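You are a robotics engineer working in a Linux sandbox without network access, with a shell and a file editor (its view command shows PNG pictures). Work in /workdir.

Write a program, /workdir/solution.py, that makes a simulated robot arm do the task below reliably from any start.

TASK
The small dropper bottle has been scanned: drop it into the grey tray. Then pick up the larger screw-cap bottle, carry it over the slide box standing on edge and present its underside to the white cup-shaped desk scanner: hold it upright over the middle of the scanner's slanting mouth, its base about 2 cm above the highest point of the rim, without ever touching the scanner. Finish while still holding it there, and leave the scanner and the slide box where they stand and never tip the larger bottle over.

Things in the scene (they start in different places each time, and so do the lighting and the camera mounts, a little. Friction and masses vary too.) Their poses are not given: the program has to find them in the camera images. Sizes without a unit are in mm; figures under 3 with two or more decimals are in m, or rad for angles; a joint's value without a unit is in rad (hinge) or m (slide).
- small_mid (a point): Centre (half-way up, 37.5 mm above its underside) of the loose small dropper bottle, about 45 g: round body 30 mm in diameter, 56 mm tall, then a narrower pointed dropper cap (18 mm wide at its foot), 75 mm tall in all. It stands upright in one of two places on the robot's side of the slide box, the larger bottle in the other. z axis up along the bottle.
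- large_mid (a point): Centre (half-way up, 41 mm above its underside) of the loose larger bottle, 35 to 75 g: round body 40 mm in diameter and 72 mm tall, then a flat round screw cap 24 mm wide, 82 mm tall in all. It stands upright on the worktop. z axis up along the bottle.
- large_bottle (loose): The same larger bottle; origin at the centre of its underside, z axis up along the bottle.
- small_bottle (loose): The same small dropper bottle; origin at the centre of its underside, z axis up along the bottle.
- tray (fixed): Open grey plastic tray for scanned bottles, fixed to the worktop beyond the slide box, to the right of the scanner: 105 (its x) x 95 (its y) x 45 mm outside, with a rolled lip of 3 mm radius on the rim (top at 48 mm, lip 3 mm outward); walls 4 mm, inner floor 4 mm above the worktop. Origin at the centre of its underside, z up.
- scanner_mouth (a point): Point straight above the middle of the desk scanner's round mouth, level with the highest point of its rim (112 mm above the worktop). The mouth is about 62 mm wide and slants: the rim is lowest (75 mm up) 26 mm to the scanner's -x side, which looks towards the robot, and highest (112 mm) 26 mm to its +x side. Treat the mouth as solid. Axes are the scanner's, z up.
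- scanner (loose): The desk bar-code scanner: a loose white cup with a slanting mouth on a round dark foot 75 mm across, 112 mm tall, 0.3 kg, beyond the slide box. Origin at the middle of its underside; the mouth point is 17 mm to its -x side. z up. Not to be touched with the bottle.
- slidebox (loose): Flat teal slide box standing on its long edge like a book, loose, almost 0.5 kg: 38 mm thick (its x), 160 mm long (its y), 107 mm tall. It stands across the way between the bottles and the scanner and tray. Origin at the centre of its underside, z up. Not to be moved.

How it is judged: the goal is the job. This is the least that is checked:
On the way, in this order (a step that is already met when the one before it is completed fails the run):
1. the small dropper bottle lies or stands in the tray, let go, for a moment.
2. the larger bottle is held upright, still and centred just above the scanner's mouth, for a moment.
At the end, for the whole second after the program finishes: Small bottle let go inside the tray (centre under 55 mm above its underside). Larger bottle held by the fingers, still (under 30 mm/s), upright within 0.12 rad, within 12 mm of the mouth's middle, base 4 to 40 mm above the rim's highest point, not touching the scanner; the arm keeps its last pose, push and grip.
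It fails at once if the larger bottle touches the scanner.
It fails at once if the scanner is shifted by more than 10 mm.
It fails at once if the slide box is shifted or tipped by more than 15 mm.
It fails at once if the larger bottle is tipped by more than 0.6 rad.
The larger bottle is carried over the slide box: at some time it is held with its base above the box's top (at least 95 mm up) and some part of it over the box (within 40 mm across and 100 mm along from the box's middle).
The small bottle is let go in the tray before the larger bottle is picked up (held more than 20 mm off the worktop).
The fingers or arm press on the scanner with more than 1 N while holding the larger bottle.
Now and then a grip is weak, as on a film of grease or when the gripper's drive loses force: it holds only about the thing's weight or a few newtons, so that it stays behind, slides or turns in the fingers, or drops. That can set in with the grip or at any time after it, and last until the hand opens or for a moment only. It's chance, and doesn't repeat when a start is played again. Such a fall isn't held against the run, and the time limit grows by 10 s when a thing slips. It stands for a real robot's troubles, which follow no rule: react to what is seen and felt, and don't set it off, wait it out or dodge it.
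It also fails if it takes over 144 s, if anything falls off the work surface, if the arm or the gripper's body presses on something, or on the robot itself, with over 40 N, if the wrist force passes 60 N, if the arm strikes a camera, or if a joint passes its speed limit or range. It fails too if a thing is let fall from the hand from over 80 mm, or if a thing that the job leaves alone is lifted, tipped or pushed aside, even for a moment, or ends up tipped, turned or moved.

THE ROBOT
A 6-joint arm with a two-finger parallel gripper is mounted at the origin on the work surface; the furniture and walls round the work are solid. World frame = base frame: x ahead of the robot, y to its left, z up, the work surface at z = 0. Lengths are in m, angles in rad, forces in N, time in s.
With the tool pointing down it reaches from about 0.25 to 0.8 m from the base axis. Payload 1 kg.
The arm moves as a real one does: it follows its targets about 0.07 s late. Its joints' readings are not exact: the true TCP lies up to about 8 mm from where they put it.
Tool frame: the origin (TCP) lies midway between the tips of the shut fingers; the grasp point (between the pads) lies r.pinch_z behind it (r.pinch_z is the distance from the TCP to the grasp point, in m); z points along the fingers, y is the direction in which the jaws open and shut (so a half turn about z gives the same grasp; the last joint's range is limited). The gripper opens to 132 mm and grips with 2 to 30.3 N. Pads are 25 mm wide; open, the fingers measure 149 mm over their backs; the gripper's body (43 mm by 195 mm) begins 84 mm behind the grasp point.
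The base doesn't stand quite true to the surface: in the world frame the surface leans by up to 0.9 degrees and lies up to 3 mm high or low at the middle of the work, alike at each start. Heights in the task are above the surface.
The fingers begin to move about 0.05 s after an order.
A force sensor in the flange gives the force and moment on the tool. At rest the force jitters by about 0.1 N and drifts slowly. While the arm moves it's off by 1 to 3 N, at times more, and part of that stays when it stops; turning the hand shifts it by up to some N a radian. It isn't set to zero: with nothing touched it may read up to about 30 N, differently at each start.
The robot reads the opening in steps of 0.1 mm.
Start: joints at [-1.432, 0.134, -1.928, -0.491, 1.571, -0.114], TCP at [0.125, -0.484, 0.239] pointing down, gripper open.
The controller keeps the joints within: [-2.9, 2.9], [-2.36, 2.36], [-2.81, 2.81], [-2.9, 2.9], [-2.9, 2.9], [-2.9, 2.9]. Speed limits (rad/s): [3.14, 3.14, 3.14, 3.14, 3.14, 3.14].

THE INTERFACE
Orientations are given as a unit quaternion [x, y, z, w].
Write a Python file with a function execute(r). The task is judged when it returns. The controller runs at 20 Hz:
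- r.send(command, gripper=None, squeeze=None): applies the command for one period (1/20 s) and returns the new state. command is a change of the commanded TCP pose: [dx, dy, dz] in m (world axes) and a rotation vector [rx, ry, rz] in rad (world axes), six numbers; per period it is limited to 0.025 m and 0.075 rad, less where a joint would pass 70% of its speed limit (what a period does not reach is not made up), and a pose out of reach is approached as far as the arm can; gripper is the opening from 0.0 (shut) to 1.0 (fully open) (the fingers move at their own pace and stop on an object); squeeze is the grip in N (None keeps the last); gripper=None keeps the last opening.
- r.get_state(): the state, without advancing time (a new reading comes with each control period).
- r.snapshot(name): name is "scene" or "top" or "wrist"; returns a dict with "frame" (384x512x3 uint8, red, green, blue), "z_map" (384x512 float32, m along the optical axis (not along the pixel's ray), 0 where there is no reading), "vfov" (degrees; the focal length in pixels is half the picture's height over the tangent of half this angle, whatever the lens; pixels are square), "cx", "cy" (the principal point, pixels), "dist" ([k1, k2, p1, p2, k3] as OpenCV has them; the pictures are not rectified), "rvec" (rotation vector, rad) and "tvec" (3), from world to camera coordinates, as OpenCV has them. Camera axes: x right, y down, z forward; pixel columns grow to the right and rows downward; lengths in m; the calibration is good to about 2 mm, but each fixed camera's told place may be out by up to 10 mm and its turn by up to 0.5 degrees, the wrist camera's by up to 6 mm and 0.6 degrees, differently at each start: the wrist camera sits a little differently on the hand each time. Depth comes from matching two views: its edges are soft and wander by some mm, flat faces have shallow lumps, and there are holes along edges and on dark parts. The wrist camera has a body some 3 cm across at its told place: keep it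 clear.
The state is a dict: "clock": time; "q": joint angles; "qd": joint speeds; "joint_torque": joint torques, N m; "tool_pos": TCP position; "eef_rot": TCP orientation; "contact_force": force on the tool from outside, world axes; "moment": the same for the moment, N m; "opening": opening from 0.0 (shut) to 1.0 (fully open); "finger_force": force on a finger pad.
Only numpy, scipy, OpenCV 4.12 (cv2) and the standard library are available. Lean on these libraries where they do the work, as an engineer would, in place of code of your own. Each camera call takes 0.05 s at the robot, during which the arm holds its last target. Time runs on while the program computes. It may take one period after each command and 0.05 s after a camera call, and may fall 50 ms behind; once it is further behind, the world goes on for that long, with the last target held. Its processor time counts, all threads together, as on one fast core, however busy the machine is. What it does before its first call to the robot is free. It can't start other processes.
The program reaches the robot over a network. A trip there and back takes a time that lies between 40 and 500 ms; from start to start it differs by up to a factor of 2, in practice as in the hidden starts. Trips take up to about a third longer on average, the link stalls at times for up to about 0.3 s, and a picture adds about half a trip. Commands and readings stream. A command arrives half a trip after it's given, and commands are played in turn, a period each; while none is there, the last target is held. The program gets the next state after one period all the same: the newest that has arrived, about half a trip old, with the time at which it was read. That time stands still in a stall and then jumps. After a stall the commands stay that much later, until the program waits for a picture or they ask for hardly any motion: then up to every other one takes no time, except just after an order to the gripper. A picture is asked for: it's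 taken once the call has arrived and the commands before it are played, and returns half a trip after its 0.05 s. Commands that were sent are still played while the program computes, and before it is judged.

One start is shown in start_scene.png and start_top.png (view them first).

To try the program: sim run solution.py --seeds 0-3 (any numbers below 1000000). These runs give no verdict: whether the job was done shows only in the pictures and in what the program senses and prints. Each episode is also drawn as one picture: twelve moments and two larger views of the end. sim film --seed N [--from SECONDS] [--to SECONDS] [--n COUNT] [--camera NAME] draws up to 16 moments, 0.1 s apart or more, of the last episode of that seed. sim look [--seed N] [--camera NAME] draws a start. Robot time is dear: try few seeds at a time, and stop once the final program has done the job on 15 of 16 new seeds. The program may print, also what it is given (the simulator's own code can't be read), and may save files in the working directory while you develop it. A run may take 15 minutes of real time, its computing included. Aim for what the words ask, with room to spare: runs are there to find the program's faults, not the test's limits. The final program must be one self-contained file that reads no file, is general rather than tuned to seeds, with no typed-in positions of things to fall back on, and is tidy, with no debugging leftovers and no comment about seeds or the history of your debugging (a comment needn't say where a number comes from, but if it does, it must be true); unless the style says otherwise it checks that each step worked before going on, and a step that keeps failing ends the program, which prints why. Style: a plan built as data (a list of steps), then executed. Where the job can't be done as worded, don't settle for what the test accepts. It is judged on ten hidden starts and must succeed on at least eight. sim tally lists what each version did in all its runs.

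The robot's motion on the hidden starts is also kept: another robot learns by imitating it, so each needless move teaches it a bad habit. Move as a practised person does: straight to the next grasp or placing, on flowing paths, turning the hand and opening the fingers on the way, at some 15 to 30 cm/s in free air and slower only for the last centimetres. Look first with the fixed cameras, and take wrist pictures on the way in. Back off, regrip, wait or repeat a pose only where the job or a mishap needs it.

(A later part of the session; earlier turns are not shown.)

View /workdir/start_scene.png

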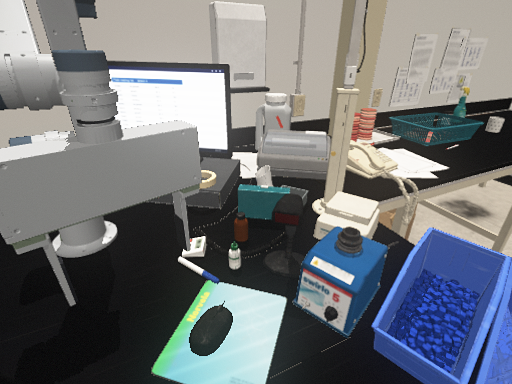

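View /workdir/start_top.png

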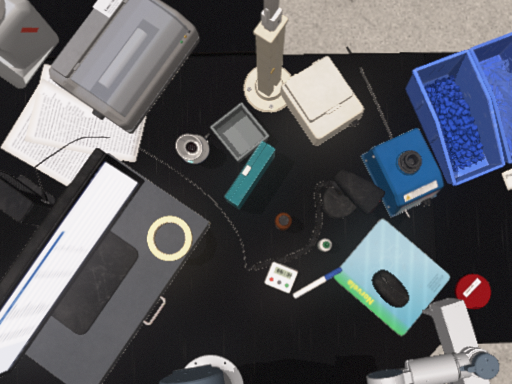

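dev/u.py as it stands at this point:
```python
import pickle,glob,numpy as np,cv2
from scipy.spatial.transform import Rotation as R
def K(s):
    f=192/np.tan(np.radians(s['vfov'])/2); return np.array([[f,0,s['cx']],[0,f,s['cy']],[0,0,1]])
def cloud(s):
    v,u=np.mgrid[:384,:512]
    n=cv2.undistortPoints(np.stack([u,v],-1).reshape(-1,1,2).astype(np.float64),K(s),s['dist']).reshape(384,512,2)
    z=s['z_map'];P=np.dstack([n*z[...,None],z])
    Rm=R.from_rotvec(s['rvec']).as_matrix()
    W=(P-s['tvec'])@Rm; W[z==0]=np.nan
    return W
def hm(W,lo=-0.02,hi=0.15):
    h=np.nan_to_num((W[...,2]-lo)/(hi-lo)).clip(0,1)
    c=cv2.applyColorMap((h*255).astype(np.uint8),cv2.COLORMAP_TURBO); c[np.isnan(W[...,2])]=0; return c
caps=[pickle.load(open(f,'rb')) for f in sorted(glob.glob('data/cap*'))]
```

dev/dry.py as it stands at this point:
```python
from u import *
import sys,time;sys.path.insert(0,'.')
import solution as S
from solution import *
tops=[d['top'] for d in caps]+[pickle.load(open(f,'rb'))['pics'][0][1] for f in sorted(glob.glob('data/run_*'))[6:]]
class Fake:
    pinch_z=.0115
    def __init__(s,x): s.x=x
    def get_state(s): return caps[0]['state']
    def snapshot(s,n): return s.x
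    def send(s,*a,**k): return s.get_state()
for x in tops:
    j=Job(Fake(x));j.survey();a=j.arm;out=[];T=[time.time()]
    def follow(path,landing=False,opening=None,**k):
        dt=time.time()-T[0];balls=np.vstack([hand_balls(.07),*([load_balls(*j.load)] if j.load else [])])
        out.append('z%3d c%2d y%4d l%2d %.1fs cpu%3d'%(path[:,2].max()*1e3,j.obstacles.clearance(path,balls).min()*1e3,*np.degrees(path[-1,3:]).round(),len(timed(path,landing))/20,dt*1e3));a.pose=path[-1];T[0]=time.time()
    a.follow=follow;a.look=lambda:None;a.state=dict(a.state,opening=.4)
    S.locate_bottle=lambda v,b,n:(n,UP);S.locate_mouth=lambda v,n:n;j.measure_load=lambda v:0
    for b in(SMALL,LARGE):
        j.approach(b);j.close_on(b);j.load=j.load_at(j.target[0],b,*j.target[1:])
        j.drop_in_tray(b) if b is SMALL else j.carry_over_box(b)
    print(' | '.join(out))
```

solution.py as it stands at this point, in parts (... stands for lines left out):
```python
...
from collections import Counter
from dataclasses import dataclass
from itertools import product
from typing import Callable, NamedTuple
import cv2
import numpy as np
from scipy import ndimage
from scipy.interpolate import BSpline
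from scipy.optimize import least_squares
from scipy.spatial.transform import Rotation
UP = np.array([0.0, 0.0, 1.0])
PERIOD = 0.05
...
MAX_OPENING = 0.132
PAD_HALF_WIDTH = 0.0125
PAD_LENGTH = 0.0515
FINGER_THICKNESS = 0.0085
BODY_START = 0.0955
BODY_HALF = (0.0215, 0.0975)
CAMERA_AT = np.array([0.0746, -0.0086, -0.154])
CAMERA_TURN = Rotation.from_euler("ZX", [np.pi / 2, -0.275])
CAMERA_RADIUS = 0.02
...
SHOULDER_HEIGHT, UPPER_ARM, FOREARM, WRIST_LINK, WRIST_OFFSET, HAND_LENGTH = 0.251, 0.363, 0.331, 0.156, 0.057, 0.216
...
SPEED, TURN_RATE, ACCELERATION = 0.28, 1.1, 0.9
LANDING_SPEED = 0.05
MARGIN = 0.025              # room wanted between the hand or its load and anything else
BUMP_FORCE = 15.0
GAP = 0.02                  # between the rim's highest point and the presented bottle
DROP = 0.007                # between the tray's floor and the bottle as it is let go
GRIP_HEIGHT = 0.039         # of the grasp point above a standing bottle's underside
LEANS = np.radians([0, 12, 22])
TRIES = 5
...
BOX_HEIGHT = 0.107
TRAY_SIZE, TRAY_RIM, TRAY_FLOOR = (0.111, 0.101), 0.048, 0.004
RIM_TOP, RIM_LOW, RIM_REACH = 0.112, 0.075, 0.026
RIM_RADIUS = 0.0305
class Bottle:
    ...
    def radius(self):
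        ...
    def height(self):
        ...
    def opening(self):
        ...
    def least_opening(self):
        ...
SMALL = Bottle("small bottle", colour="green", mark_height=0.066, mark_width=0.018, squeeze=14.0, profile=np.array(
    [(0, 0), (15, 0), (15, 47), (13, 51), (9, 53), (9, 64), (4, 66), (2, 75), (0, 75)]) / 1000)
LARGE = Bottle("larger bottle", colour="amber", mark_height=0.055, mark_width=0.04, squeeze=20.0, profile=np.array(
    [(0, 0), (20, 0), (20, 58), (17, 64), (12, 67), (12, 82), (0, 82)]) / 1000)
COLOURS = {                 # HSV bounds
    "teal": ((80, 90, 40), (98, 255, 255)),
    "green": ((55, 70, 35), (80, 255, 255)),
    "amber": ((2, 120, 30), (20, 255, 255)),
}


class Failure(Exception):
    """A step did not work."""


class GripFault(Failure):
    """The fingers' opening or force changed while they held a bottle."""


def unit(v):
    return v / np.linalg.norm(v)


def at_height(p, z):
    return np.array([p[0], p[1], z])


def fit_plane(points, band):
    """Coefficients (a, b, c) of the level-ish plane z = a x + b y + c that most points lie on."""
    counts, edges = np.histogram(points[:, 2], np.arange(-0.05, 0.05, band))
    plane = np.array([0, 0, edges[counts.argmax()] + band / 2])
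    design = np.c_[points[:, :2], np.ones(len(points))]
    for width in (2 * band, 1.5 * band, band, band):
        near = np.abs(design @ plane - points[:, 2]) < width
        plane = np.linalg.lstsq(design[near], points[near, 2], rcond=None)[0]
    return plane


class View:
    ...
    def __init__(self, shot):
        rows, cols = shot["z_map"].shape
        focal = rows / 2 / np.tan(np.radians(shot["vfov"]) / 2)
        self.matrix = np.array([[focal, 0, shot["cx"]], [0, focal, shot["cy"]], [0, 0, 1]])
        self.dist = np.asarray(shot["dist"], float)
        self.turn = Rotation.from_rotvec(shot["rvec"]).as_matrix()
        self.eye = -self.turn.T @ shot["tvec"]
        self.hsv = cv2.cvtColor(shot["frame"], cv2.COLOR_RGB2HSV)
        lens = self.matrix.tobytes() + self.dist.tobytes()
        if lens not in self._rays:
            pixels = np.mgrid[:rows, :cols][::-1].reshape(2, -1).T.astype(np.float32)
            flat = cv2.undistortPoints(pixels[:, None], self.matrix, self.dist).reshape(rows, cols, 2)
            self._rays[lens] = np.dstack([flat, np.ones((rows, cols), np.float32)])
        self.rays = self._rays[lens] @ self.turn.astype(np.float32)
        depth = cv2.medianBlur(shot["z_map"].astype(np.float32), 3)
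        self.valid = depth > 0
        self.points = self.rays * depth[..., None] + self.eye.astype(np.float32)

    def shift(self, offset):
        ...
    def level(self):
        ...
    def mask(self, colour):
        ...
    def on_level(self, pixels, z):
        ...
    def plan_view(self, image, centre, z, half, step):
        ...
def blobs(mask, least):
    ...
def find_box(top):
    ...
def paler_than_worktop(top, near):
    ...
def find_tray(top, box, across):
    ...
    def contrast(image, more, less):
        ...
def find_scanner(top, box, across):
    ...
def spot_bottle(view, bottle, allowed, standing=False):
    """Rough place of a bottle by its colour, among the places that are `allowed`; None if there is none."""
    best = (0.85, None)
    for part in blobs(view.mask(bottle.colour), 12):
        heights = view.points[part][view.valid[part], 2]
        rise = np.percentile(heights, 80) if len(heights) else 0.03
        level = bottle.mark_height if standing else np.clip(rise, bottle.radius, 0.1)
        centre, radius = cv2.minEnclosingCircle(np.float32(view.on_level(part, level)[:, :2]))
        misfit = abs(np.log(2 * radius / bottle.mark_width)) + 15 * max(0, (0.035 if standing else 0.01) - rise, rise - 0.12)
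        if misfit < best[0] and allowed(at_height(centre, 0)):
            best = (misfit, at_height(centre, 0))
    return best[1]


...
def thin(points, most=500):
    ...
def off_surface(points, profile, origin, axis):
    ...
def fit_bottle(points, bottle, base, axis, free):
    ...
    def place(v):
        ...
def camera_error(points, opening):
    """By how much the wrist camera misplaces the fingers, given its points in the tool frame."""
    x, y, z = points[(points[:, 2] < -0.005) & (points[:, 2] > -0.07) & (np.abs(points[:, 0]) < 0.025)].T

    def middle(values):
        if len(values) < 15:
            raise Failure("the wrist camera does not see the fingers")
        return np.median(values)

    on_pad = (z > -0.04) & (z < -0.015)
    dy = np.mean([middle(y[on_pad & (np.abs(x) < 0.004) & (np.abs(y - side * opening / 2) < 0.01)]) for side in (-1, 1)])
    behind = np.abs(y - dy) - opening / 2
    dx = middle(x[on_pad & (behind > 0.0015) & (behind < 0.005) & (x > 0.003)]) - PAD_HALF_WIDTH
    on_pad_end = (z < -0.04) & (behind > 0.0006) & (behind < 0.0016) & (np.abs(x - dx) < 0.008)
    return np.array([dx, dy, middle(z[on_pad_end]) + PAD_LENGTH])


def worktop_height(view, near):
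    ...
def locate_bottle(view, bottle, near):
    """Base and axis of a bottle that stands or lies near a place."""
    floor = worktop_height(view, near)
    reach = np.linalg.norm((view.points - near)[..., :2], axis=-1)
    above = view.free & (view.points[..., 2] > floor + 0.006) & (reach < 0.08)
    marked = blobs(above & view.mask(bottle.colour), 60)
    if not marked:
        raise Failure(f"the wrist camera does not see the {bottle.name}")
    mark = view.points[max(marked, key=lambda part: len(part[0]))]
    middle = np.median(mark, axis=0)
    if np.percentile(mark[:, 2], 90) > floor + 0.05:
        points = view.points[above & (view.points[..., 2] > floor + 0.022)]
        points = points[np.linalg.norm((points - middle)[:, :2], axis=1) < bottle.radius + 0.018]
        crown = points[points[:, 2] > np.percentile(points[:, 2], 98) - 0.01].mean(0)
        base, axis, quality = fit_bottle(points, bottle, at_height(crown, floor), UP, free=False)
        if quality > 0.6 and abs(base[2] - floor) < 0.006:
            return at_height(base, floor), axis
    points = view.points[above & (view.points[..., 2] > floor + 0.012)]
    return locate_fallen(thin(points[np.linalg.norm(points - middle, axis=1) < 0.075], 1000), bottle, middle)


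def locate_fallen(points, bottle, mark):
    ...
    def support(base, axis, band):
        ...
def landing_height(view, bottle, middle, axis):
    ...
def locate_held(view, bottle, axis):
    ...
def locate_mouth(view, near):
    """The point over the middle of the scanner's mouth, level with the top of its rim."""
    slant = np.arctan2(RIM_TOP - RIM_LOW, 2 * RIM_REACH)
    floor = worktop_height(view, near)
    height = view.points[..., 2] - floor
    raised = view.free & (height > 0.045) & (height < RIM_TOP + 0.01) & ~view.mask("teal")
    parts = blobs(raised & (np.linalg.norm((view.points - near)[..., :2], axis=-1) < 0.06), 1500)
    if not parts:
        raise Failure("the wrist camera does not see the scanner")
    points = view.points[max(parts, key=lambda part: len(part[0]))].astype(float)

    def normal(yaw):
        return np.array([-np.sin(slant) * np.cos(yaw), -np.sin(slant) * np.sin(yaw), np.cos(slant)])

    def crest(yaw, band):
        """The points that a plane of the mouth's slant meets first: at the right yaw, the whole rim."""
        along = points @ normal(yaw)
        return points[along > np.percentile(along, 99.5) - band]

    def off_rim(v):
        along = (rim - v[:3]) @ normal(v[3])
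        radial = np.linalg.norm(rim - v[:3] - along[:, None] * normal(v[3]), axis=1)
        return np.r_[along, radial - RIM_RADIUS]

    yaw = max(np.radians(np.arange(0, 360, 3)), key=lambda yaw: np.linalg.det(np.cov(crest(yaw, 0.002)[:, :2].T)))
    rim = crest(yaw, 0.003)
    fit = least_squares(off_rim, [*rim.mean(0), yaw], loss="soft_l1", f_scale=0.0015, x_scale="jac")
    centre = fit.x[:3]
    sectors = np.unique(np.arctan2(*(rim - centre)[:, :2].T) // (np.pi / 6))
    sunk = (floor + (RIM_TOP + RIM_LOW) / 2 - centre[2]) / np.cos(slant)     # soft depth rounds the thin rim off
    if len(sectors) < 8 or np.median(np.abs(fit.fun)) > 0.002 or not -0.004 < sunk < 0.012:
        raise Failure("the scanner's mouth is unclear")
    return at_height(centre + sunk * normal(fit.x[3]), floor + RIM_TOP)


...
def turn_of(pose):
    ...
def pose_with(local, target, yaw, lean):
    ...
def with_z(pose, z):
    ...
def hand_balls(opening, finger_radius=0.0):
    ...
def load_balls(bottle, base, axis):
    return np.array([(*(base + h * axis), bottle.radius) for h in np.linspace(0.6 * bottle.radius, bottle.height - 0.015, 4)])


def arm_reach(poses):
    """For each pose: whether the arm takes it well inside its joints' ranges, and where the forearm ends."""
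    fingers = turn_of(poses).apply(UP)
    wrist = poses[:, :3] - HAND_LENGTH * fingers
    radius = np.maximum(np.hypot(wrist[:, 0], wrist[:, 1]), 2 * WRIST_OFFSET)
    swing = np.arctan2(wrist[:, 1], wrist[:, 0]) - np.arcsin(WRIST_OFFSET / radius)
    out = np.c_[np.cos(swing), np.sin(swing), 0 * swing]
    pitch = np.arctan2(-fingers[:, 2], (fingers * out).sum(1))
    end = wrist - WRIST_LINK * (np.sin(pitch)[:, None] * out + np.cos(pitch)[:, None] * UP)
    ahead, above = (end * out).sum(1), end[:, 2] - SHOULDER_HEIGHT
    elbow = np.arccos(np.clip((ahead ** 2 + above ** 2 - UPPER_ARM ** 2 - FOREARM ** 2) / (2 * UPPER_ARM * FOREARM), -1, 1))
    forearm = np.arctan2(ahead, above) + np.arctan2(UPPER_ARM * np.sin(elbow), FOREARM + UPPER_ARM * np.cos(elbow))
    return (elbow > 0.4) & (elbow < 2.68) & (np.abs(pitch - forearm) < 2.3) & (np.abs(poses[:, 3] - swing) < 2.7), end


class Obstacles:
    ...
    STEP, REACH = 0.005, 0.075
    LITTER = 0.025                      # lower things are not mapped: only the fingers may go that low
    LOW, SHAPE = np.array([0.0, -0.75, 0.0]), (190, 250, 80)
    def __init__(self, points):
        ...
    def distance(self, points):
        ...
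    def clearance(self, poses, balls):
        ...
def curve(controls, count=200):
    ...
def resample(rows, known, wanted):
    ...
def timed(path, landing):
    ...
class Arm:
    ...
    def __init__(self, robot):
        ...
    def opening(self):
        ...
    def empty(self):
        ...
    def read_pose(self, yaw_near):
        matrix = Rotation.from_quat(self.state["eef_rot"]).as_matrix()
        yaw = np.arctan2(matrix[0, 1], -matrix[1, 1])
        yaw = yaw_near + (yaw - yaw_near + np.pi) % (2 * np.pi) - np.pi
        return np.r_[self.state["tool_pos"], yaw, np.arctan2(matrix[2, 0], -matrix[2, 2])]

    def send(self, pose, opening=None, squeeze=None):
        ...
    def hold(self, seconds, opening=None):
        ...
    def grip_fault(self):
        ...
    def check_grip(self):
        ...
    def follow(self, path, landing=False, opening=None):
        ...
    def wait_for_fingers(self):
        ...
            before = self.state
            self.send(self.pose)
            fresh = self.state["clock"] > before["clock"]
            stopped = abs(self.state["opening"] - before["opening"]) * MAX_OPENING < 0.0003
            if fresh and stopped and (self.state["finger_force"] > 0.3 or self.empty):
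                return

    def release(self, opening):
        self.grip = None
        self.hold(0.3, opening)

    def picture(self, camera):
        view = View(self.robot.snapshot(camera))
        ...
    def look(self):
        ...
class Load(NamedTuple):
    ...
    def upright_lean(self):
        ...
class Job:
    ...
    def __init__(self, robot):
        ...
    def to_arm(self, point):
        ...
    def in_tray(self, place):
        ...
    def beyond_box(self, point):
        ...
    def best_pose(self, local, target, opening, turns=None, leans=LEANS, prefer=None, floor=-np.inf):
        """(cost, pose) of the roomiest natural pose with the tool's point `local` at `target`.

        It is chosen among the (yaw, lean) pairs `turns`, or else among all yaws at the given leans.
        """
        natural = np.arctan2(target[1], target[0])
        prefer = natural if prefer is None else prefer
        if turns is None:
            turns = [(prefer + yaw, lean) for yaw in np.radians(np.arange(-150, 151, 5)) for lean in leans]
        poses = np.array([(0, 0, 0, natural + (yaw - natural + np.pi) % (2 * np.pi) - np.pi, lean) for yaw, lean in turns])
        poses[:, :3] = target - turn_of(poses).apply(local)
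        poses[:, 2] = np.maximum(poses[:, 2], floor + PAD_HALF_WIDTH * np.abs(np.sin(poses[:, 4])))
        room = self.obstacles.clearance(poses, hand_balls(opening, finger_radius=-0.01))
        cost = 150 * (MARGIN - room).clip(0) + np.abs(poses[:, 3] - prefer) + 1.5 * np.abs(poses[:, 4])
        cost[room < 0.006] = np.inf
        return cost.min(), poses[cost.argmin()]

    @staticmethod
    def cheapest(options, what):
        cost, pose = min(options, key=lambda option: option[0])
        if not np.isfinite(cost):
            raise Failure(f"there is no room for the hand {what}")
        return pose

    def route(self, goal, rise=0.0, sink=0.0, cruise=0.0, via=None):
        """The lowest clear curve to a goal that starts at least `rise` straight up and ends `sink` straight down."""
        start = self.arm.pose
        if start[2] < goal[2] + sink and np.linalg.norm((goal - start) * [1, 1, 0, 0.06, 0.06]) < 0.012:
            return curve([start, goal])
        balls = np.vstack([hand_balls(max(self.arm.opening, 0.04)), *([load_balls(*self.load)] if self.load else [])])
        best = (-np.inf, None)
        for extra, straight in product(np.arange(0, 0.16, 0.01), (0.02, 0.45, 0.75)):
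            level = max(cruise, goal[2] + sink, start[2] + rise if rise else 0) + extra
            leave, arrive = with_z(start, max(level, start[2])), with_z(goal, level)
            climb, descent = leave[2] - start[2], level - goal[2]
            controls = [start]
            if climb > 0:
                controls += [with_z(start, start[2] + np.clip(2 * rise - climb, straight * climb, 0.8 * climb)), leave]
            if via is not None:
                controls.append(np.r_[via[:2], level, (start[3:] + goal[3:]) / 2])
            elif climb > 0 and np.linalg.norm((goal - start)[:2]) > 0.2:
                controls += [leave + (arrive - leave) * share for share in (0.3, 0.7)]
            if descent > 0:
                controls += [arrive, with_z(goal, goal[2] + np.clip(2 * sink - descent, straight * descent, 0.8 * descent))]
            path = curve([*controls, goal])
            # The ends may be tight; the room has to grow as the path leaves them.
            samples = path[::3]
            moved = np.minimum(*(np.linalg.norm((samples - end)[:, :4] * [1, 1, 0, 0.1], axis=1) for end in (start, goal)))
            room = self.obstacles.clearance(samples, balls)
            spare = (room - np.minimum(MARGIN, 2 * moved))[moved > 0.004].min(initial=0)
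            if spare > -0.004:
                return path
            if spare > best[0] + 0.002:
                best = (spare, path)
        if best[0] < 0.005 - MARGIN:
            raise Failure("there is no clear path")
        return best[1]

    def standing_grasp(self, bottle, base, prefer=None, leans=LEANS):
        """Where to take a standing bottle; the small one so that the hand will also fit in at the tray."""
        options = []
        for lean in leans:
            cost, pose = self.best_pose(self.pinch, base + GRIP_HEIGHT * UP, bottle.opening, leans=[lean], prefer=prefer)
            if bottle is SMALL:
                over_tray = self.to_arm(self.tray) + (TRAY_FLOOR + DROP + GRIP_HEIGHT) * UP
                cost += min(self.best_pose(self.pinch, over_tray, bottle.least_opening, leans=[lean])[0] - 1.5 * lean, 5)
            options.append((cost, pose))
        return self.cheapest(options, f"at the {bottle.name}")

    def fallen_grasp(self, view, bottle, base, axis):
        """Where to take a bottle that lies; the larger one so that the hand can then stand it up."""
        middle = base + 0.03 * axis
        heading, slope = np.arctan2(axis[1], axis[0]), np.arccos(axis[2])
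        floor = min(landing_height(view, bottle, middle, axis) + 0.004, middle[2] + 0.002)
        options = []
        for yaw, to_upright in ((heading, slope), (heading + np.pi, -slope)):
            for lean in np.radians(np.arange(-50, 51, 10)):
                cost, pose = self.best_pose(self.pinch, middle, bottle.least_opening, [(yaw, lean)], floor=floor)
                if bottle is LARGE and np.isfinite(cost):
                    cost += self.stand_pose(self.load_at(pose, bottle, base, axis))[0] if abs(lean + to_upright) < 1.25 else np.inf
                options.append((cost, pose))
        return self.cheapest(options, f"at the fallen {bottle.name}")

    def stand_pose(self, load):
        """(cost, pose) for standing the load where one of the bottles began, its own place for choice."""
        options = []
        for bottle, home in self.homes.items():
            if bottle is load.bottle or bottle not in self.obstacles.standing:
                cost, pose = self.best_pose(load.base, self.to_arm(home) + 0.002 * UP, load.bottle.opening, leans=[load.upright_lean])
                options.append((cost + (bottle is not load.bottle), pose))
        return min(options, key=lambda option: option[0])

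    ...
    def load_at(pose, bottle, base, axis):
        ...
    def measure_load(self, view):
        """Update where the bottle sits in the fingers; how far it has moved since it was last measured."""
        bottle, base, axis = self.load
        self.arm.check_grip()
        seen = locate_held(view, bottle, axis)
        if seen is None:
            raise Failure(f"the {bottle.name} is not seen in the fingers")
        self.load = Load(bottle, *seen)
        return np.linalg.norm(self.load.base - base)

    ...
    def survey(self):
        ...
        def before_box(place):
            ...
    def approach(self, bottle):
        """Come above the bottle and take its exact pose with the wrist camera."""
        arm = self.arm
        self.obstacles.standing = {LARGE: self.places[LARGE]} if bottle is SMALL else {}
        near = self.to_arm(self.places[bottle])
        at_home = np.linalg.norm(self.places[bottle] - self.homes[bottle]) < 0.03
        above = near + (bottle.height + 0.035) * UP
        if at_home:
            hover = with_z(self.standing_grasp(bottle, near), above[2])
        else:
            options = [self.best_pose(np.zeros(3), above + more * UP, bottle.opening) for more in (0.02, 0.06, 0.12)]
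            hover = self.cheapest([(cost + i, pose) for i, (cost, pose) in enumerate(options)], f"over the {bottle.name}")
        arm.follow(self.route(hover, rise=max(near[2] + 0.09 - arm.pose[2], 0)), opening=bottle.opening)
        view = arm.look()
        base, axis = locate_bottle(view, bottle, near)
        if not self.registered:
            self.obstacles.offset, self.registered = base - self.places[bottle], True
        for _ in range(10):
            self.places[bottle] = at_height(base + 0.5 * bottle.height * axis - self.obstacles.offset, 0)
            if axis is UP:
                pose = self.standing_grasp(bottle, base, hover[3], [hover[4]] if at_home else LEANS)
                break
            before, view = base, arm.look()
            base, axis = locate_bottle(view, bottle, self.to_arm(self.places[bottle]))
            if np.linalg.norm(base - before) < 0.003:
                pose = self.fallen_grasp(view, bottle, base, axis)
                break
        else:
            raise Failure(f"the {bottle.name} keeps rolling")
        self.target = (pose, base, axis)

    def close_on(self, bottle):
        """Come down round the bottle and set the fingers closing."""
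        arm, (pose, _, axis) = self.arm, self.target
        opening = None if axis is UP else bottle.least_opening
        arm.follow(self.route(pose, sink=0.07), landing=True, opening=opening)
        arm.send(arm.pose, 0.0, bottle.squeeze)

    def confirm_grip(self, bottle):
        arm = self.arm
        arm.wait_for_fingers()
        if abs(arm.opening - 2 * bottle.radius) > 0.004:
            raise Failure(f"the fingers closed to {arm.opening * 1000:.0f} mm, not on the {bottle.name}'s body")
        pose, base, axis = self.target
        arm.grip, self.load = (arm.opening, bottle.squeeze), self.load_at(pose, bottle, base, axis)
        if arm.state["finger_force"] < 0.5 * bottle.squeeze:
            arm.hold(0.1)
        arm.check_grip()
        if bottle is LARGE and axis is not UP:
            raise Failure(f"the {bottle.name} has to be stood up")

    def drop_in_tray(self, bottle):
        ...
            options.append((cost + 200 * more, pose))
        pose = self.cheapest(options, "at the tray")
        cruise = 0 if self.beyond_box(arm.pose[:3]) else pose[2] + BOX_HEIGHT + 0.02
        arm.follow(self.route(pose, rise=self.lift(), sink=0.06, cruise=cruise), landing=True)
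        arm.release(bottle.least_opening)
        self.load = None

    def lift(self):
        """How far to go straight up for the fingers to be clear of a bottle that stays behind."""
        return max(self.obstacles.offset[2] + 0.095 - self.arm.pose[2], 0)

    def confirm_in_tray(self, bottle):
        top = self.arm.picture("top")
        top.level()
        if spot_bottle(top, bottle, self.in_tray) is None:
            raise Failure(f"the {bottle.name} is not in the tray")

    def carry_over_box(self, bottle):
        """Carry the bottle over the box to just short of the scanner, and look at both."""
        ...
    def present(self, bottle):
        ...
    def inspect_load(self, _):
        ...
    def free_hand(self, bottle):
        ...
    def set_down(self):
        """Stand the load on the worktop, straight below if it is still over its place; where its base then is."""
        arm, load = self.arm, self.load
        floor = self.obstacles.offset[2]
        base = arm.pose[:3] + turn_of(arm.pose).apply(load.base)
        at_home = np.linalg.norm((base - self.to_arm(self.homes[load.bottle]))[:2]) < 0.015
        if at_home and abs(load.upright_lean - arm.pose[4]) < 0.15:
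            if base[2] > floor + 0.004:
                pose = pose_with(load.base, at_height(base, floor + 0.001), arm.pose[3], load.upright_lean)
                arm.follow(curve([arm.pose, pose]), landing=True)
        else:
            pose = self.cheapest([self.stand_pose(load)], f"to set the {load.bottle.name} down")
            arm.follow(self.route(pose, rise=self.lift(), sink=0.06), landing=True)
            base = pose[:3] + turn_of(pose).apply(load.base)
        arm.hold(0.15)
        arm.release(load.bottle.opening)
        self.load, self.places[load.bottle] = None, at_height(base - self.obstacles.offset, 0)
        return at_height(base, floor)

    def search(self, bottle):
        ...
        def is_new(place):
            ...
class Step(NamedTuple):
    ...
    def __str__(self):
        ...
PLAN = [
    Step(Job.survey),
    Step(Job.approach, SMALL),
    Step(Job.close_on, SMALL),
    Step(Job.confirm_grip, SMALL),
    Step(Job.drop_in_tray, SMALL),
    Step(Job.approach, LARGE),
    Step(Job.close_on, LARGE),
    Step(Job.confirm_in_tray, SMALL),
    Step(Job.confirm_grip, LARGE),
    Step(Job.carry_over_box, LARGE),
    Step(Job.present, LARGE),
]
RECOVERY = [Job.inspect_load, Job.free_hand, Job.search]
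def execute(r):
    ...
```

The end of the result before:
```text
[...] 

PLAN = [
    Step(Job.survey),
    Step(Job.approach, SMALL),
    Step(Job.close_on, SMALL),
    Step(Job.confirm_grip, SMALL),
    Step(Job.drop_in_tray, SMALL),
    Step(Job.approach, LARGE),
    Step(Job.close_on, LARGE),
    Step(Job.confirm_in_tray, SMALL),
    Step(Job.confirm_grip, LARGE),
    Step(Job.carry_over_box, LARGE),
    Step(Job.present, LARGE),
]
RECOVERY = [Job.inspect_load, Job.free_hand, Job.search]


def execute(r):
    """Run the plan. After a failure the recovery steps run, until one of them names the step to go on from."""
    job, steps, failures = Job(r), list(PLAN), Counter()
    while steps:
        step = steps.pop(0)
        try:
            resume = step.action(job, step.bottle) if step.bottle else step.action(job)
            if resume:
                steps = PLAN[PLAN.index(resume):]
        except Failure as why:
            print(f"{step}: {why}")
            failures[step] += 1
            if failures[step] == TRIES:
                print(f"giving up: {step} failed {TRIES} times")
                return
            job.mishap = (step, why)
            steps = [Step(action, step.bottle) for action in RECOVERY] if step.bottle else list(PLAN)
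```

```bash
cd /workdir; python3 - <<'E'
exec(open('dev/ed.py').read())
rep('''class GripFault(Failure):
    """The fingers' opening or force changed while they held a bottle."""
''','''class Upset(Failure):
    """A failure that may have done no harm: the grip faltered, or a picture was unclear."""
''')
s=s.replace("GripFault","Upset")
rep('''raise Failure("the scanner's mouth is unclear")''','''raise Upset("the scanner's mouth is unclear")''')
rep('''raise Failure("the wrist camera does not see the scanner")''','''raise Upset("the wrist camera does not see the scanner")''')
rep('''raise Failure(f"the {bottle.name} is not seen in the fingers")''','''raise Upset(f"the {bottle.name} is not seen in the fingers")''')
rep('''        arm.release(load.bottle.opening)
''','''        arm.release(load.bottle.opening)
        arm.wait_for_opening(load.bottle.least_opening)
''')
rep('''    def release(self''','''    def wait_for_opening(self, width):
        for _ in range(60):
            if self.opening > width:
                return
            self.send(self.pose)
        raise Failure("the fingers do not open")

    def release(self''')
rep("            arm.hold(0.1)\n","            arm.hold(0.1)       # the force may still be building up\n")
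rep('''        misfit = abs(np.log(2 * radius / bottle.mark_width)) + 15 * max(0, (0.035 if standing else 0.01) - rise, rise - 0.12)
''','''        misfit = abs(np.log(2 * radius / bottle.mark_width))
        misfit += 15 * max(0, (0.035 if standing else 0.01) - rise, rise - 0.12)
''')
rep('''    dy = np.mean([middle(y[on_pad & (np.abs(x) < 0.004) & (np.abs(y - side * opening / 2) < 0.01)]) for side in (-1, 1)])
''','''    dy = np.mean([middle(y[on_pad & (np.abs(x) < 0.004) & (np.abs(y - side * opening / 2) < 0.01)])
                  for side in (-1, 1)])
''')
rep("    return locate_fallen(thin(points[np.linalg.norm(points - middle, axis=1) < 0.075], 1000), bottle, middle)\n","    points = points[np.linalg.norm(points - middle, axis=1) < 0.075]\n    return locate_fallen(thin(points, 1000), bottle, middle)\n")
rep('''    return np.array([(*(base + h * axis), bottle.radius) for h in np.linspace(0.6 * bottle.radius, bottle.height - 0.015, 4)])
''','''    heights = np.linspace(0.6 * bottle.radius, bottle.height - 0.015, 4)
    return np.array([(*(base + height * axis), bottle.radius) for height in heights])
''')
rep('''    elbow = np.arccos(np.clip((ahead ** 2 + above ** 2 - UPPER_ARM ** 2 - FOREARM ** 2) / (2 * UPPER_ARM * FOREARM), -1, 1))
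''','''    cosine = (ahead ** 2 + above ** 2 - UPPER_ARM ** 2 - FOREARM ** 2) / (2 * UPPER_ARM * FOREARM)
    elbow = np.arccos(cosine.clip(-1, 1))
''')
rep('''        poses = np.array([(0, 0, 0, natural + (yaw - natural + np.pi) % (2 * np.pi) - np.pi, lean) for yaw, lean in turns])
''','''        poses = np.array([(0, 0, 0, nearest_turn(yaw, natural), lean) for yaw, lean in turns])
''')
rep('''        yaw = np.arctan2(matrix[0, 1], -matrix[1, 1])
        yaw = yaw_near + (yaw - yaw_near + np.pi) % (2 * np.pi) - np.pi
''','''        yaw = nearest_turn(np.arctan2(matrix[0, 1], -matrix[1, 1]), yaw_near)
''')
rep("def fit_plane(",'''def nearest_turn(angle, near):
    return near + (angle - near + np.pi) % (2 * np.pi) - np.pi


def fit_plane(''')
rep('''                controls += [arrive, with_z(goal, goal[2] + np.clip(2 * sink - descent, straight * descent, 0.8 * descent))]
''','''                last = np.clip(2 * sink - descent, straight * descent, 0.8 * descent)
                controls += [arrive, with_z(goal, goal[2] + last)]
''')
rep('''                controls += [with_z(start, start[2] + np.clip(2 * rise - climb, straight * climb, 0.8 * climb)), leave]
''','''                first = np.clip(2 * rise - climb, straight * climb, 0.8 * climb)
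                controls += [with_z(start, start[2] + first), leave]
''')
rep('''            moved = np.minimum(*(np.linalg.norm((samples - end)[:, :4] * [1, 1, 0, 0.1], axis=1) for end in (start, goal)))
''','''            moved = np.minimum(*(np.linalg.norm((samples - end) * [1, 1, 0, 0.1, 0], axis=1) for end in (start, goal)))
''')
rep('''        options = []
        for lean in leans:
            cost, pose = self.best_pose(self.pinch, base + GRIP_HEIGHT * UP, bottle.opening, leans=[lean], prefer=prefer)
            if bottle is SMALL:
                over_tray = self.to_arm(self.tray) + (TRAY_FLOOR + DROP + GRIP_HEIGHT) * UP
                cost += min(self.best_pose(self.pinch, over_tray, bottle.least_opening, leans=[lean])[0] - 1.5 * lean, 5)
''','''        target, options = base + GRIP_HEIGHT * UP, []
        over_tray = self.to_arm(self.tray) + (TRAY_FLOOR + DROP + GRIP_HEIGHT) * UP
        for lean in leans:
            cost, pose = self.best_pose(self.pinch, target, bottle.opening, leans=[lean], prefer=prefer)
            if bottle is SMALL:
                at_tray, _ = self.best_pose(self.pinch, over_tray, bottle.least_opening, leans=[lean])
                cost += min(at_tray - LEAN_COST * lean, 5)
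''')
rep("+ 1.5 * np.abs(poses[:, 4])","+ LEAN_COST * np.abs(poses[:, 4])")
rep("cost = 150 * (MARGIN","cost = SQUEEZE_COST * (MARGIN".replace("SQUEEZE","CRAMP"))
rep("TRIES = 5\n","LEAN_COST, CRAMP_COST = 1.5, 150    # a radian of lean and a metre of missing room, in radians of yaw\nTRIES = 5\n")
rep('''                if bottle is LARGE and np.isfinite(cost):
                    cost += self.stand_pose(self.load_at(pose, bottle, base, axis))[0] if abs(lean + to_upright) < 1.25 else np.inf
''','''                if bottle is LARGE and abs(lean + to_upright) > 1.25:
                    cost = np.inf
                elif bottle is LARGE and np.isfinite(cost):
                    cost += self.stand_pose(self.load_at(pose, bottle, base, axis))[0]
''')
rep('''                cost, pose = self.best_pose(load.base, self.to_arm(home) + 0.002 * UP, load.bottle.opening, leans=[load.upright_lean])
''','''                cost, pose = self.best_pose(load.base, self.to_arm(home) + 0.002 * UP, load.bottle.opening,
                                            leans=[load.upright_lean])
''')
rep('''            hover = self.cheapest([(cost + i, pose) for i, (cost, pose) in enumerate(options)], f"over the {bottle.name}")
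''','''            options = [(cost + rank, pose) for rank, (cost, pose) in enumerate(options)]
            hover = self.cheapest(options, f"over the {bottle.name}")
''')
rep('''    def confirm_grip(self, bottle):
''','''    def confirm_grip(self, bottle):
        """Check that the fingers have stopped on the bottle's body, with force."""
''')
rep('''    def confirm_in_tray(self, bottle):
''','''    def confirm_in_tray(self, bottle):
        """Check from above that the bottle is in the tray; the picture is taken while the fingers close."""
''')
lift='''    def lift(self):
        """How far to go straight up for the fingers to be clear of a bottle that stays behind."""
        return max(self.obstacles.offset[2] + 0.095 - self.arm.pose[2], 0)

'''
rep(lift,"");rep("    def route(self",lift+"    def route(self")
rep("        self.hsv = cv2","        self.local = self.free = self.opening = None    # filled in by Arm.look for wrist pictures\n        self.hsv = cv2")
save()
E
awk 'length>120{print FNR": "$0}' solution.py; python3 dev/dry.py | tail -12; python3 - <<'E'
import sys;sys.path.insert(0,'dev')
from u import *
for f in sorted(glob.glob('data/run_*')):
    d=pickle.load(open(f,'rb'));j=d['job'];P=np.array([l[2]['tool_pos'] for l in d['log'] if abs(l[2]['opening']*132-39.7)<1 and l[2]['finger_force']>1])-d['offset']-j['box']
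    i=abs(P@j['across']).argmin();print('along %3d base %3d'%(P[i]@j['along']*1e3,P[i,2]*1e3-27.5),end=' | ')
E
```

```text
186:     for part in sorted(blobs(top.mask("teal") & top.valid & (np.abs(z - BOX_HEIGHT) < 0.025), 200), key=lambda p: -len(p[0])):
456:     fingers = [(x, side * (opening / 2 + FINGER_THICKNESS), -z, finger_radius) for x in (-PAD_HALF_WIDTH, PAD_HALF_WIDTH)
z238 c29 y   1 l 0 2.4s cpu  9 | z110 c28 y   1 l 0 0.8s cpu  3 | z165 c 7 y  -7 l 0 2.4s cpu 10 | z137 c 7 y -33 l12 2.1s cpu 11 | z117 c25 y -33 l12 0.9s cpu  2 | z179 c25 y  25 l12 2.4s cpu  2
z238 c29 y -13 l 0 1.9s cpu  9 | z110 c25 y -13 l 0 0.8s cpu  3 | z165 c11 y   2 l 0 2.6s cpu 10 | z137 c11 y -26 l 0 1.9s cpu 10 | z117 c29 y -26 l 0 0.9s cpu  2 | z179 c29 y  22 l 0 2.0s cpu  2
z238 c29 y -23 l 0 1.9s cpu  9 | z110 c27 y -23 l 0 0.8s cpu  3 | z165 c 7 y  -6 l 0 2.7s cpu 10 | z137 c 7 y -24 l 0 1.9s cpu 10 | z117 c27 y -24 l 0 0.9s cpu  2 | z179 c27 y  15 l 0 1.9s cpu  2
z238 c29 y -26 l 0 2.1s cpu  9 | z110 c29 y -26 l 0 0.8s cpu  3 | z165 c12 y  -7 l 0 2.4s cpu 10 | z137 c12 y -40 l12 2.2s cpu 10 | z117 c29 y -40 l12 0.9s cpu  2 | z179 c29 y  25 l12 2.5s cpu  2
z238 c29 y -23 l 0 2.2s cpu  9 | z110 c29 y -23 l 0 0.8s cpu  3 | z165 c11 y  -3 l 0 2.4s cpu 10 | z207 c11 y -40 l22 2.7s cpu 32 | z117 c29 y -40 l22 0.9s cpu  2 | z180 c29 y  29 l22 2.6s cpu  2
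z238 c29 y -36 l12 1.9s cpu  9 | z110 c27 y -36 l12 0.8s cpu  3 | z165 c 8 y  14 l12 2.9s cpu  9 | z137 c 8 y -23 l 0 2.0s cpu 10 | z117 c29 y -23 l 0 0.9s cpu  2 | z179 c29 y  19 l 0 1.9s cpu  2
z238 c29 y -15 l 0 2.2s cpu  9 | z110 c25 y -15 l 0 0.8s cpu  3 | z165 c 9 y -23 l 0 2.4s cpu 10 | z137 c 9 y -42 l12 2.2s cpu 11 | z117 c29 y -42 l12 0.9s cpu  2 | z179 c29 y  25 l12 2.5s cpu  2
z238 c29 y   0 l 0 2.1s cpu  9 | z110 c25 y   0 l 0 0.8s cpu  3 | z205 c11 y  -6 l 0 3.0s cpu 25 | z137 c11 y -24 l 0 1.8s cpu 10 | z117 c29 y -24 l 0 0.9s cpu  2 | z179 c29 y  22 l 0 1.9s cpu  2
z238 c29 y -26 l 0 2.1s cpu  9 | z110 c26 y -26 l 0 0.8s cpu  3 | z165 c 6 y  -7 l 0 2.4s cpu  9 | z137 c 6 y -42 l22 2.3s cpu 10 | z117 c29 y -42 l22 0.9s cpu  2 | z180 c29 y  30 l22 2.6s cpu  2
z238 c29 y  -4 l 0 2.0s cpu  9 | z110 c27 y  -4 l 0 0.8s cpu  3 | z165 c 8 y  -8 l 0 2.6s cpu 10 | z137 c 8 y -26 l 0 1.9s cpu 10 | z117 c29 y -26 l 0 0.9s cpu  2 | z179 c29 y  18 l 0 1.9s cpu  2
z238 c29 y -10 l12 2.0s cpu  9 | z110 c24 y -10 l12 0.8s cpu  3 | z225 c 6 y  13 l12 3.1s cpu 33 | z137 c 6 y -12 l 0 1.9s cpu 10 | z117 c26 y -12 l 0 0.9s cpu  2 | z179 c26 y  19 l 0 1.7s cpu  2
z238 c29 y  -5 l 0 2.3s cpu  9 | z110 c26 y  -5 l 0 0.8s cpu  3 | z165 c 5 y -10 l 0 2.4s cpu  9 | z137 c 5 y -39 l12 2.1s cpu  9 | z117 c29 y -39 l12 0.9s cpu  2 | z179 c29 y  26 l12 2.4s cpu  2
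along -41 base 155 | along -15 base 155 | along -41 base 155 | along -25 base 154 | along -11 base 153 | along -17 base 156 | along -29 base 152 | along -13 base 152 | along -33 base 155 | along -19 base 156 | along -28 base 155 | along -42 base 154 | along  -2 base 154 | along -11 base 157 | along -38 base 154 | along -10 base 154 | along -21 base 152 | along -33 base 152 | along -33 base 143 | along -37 base 154 | along -20 base 155 |
```

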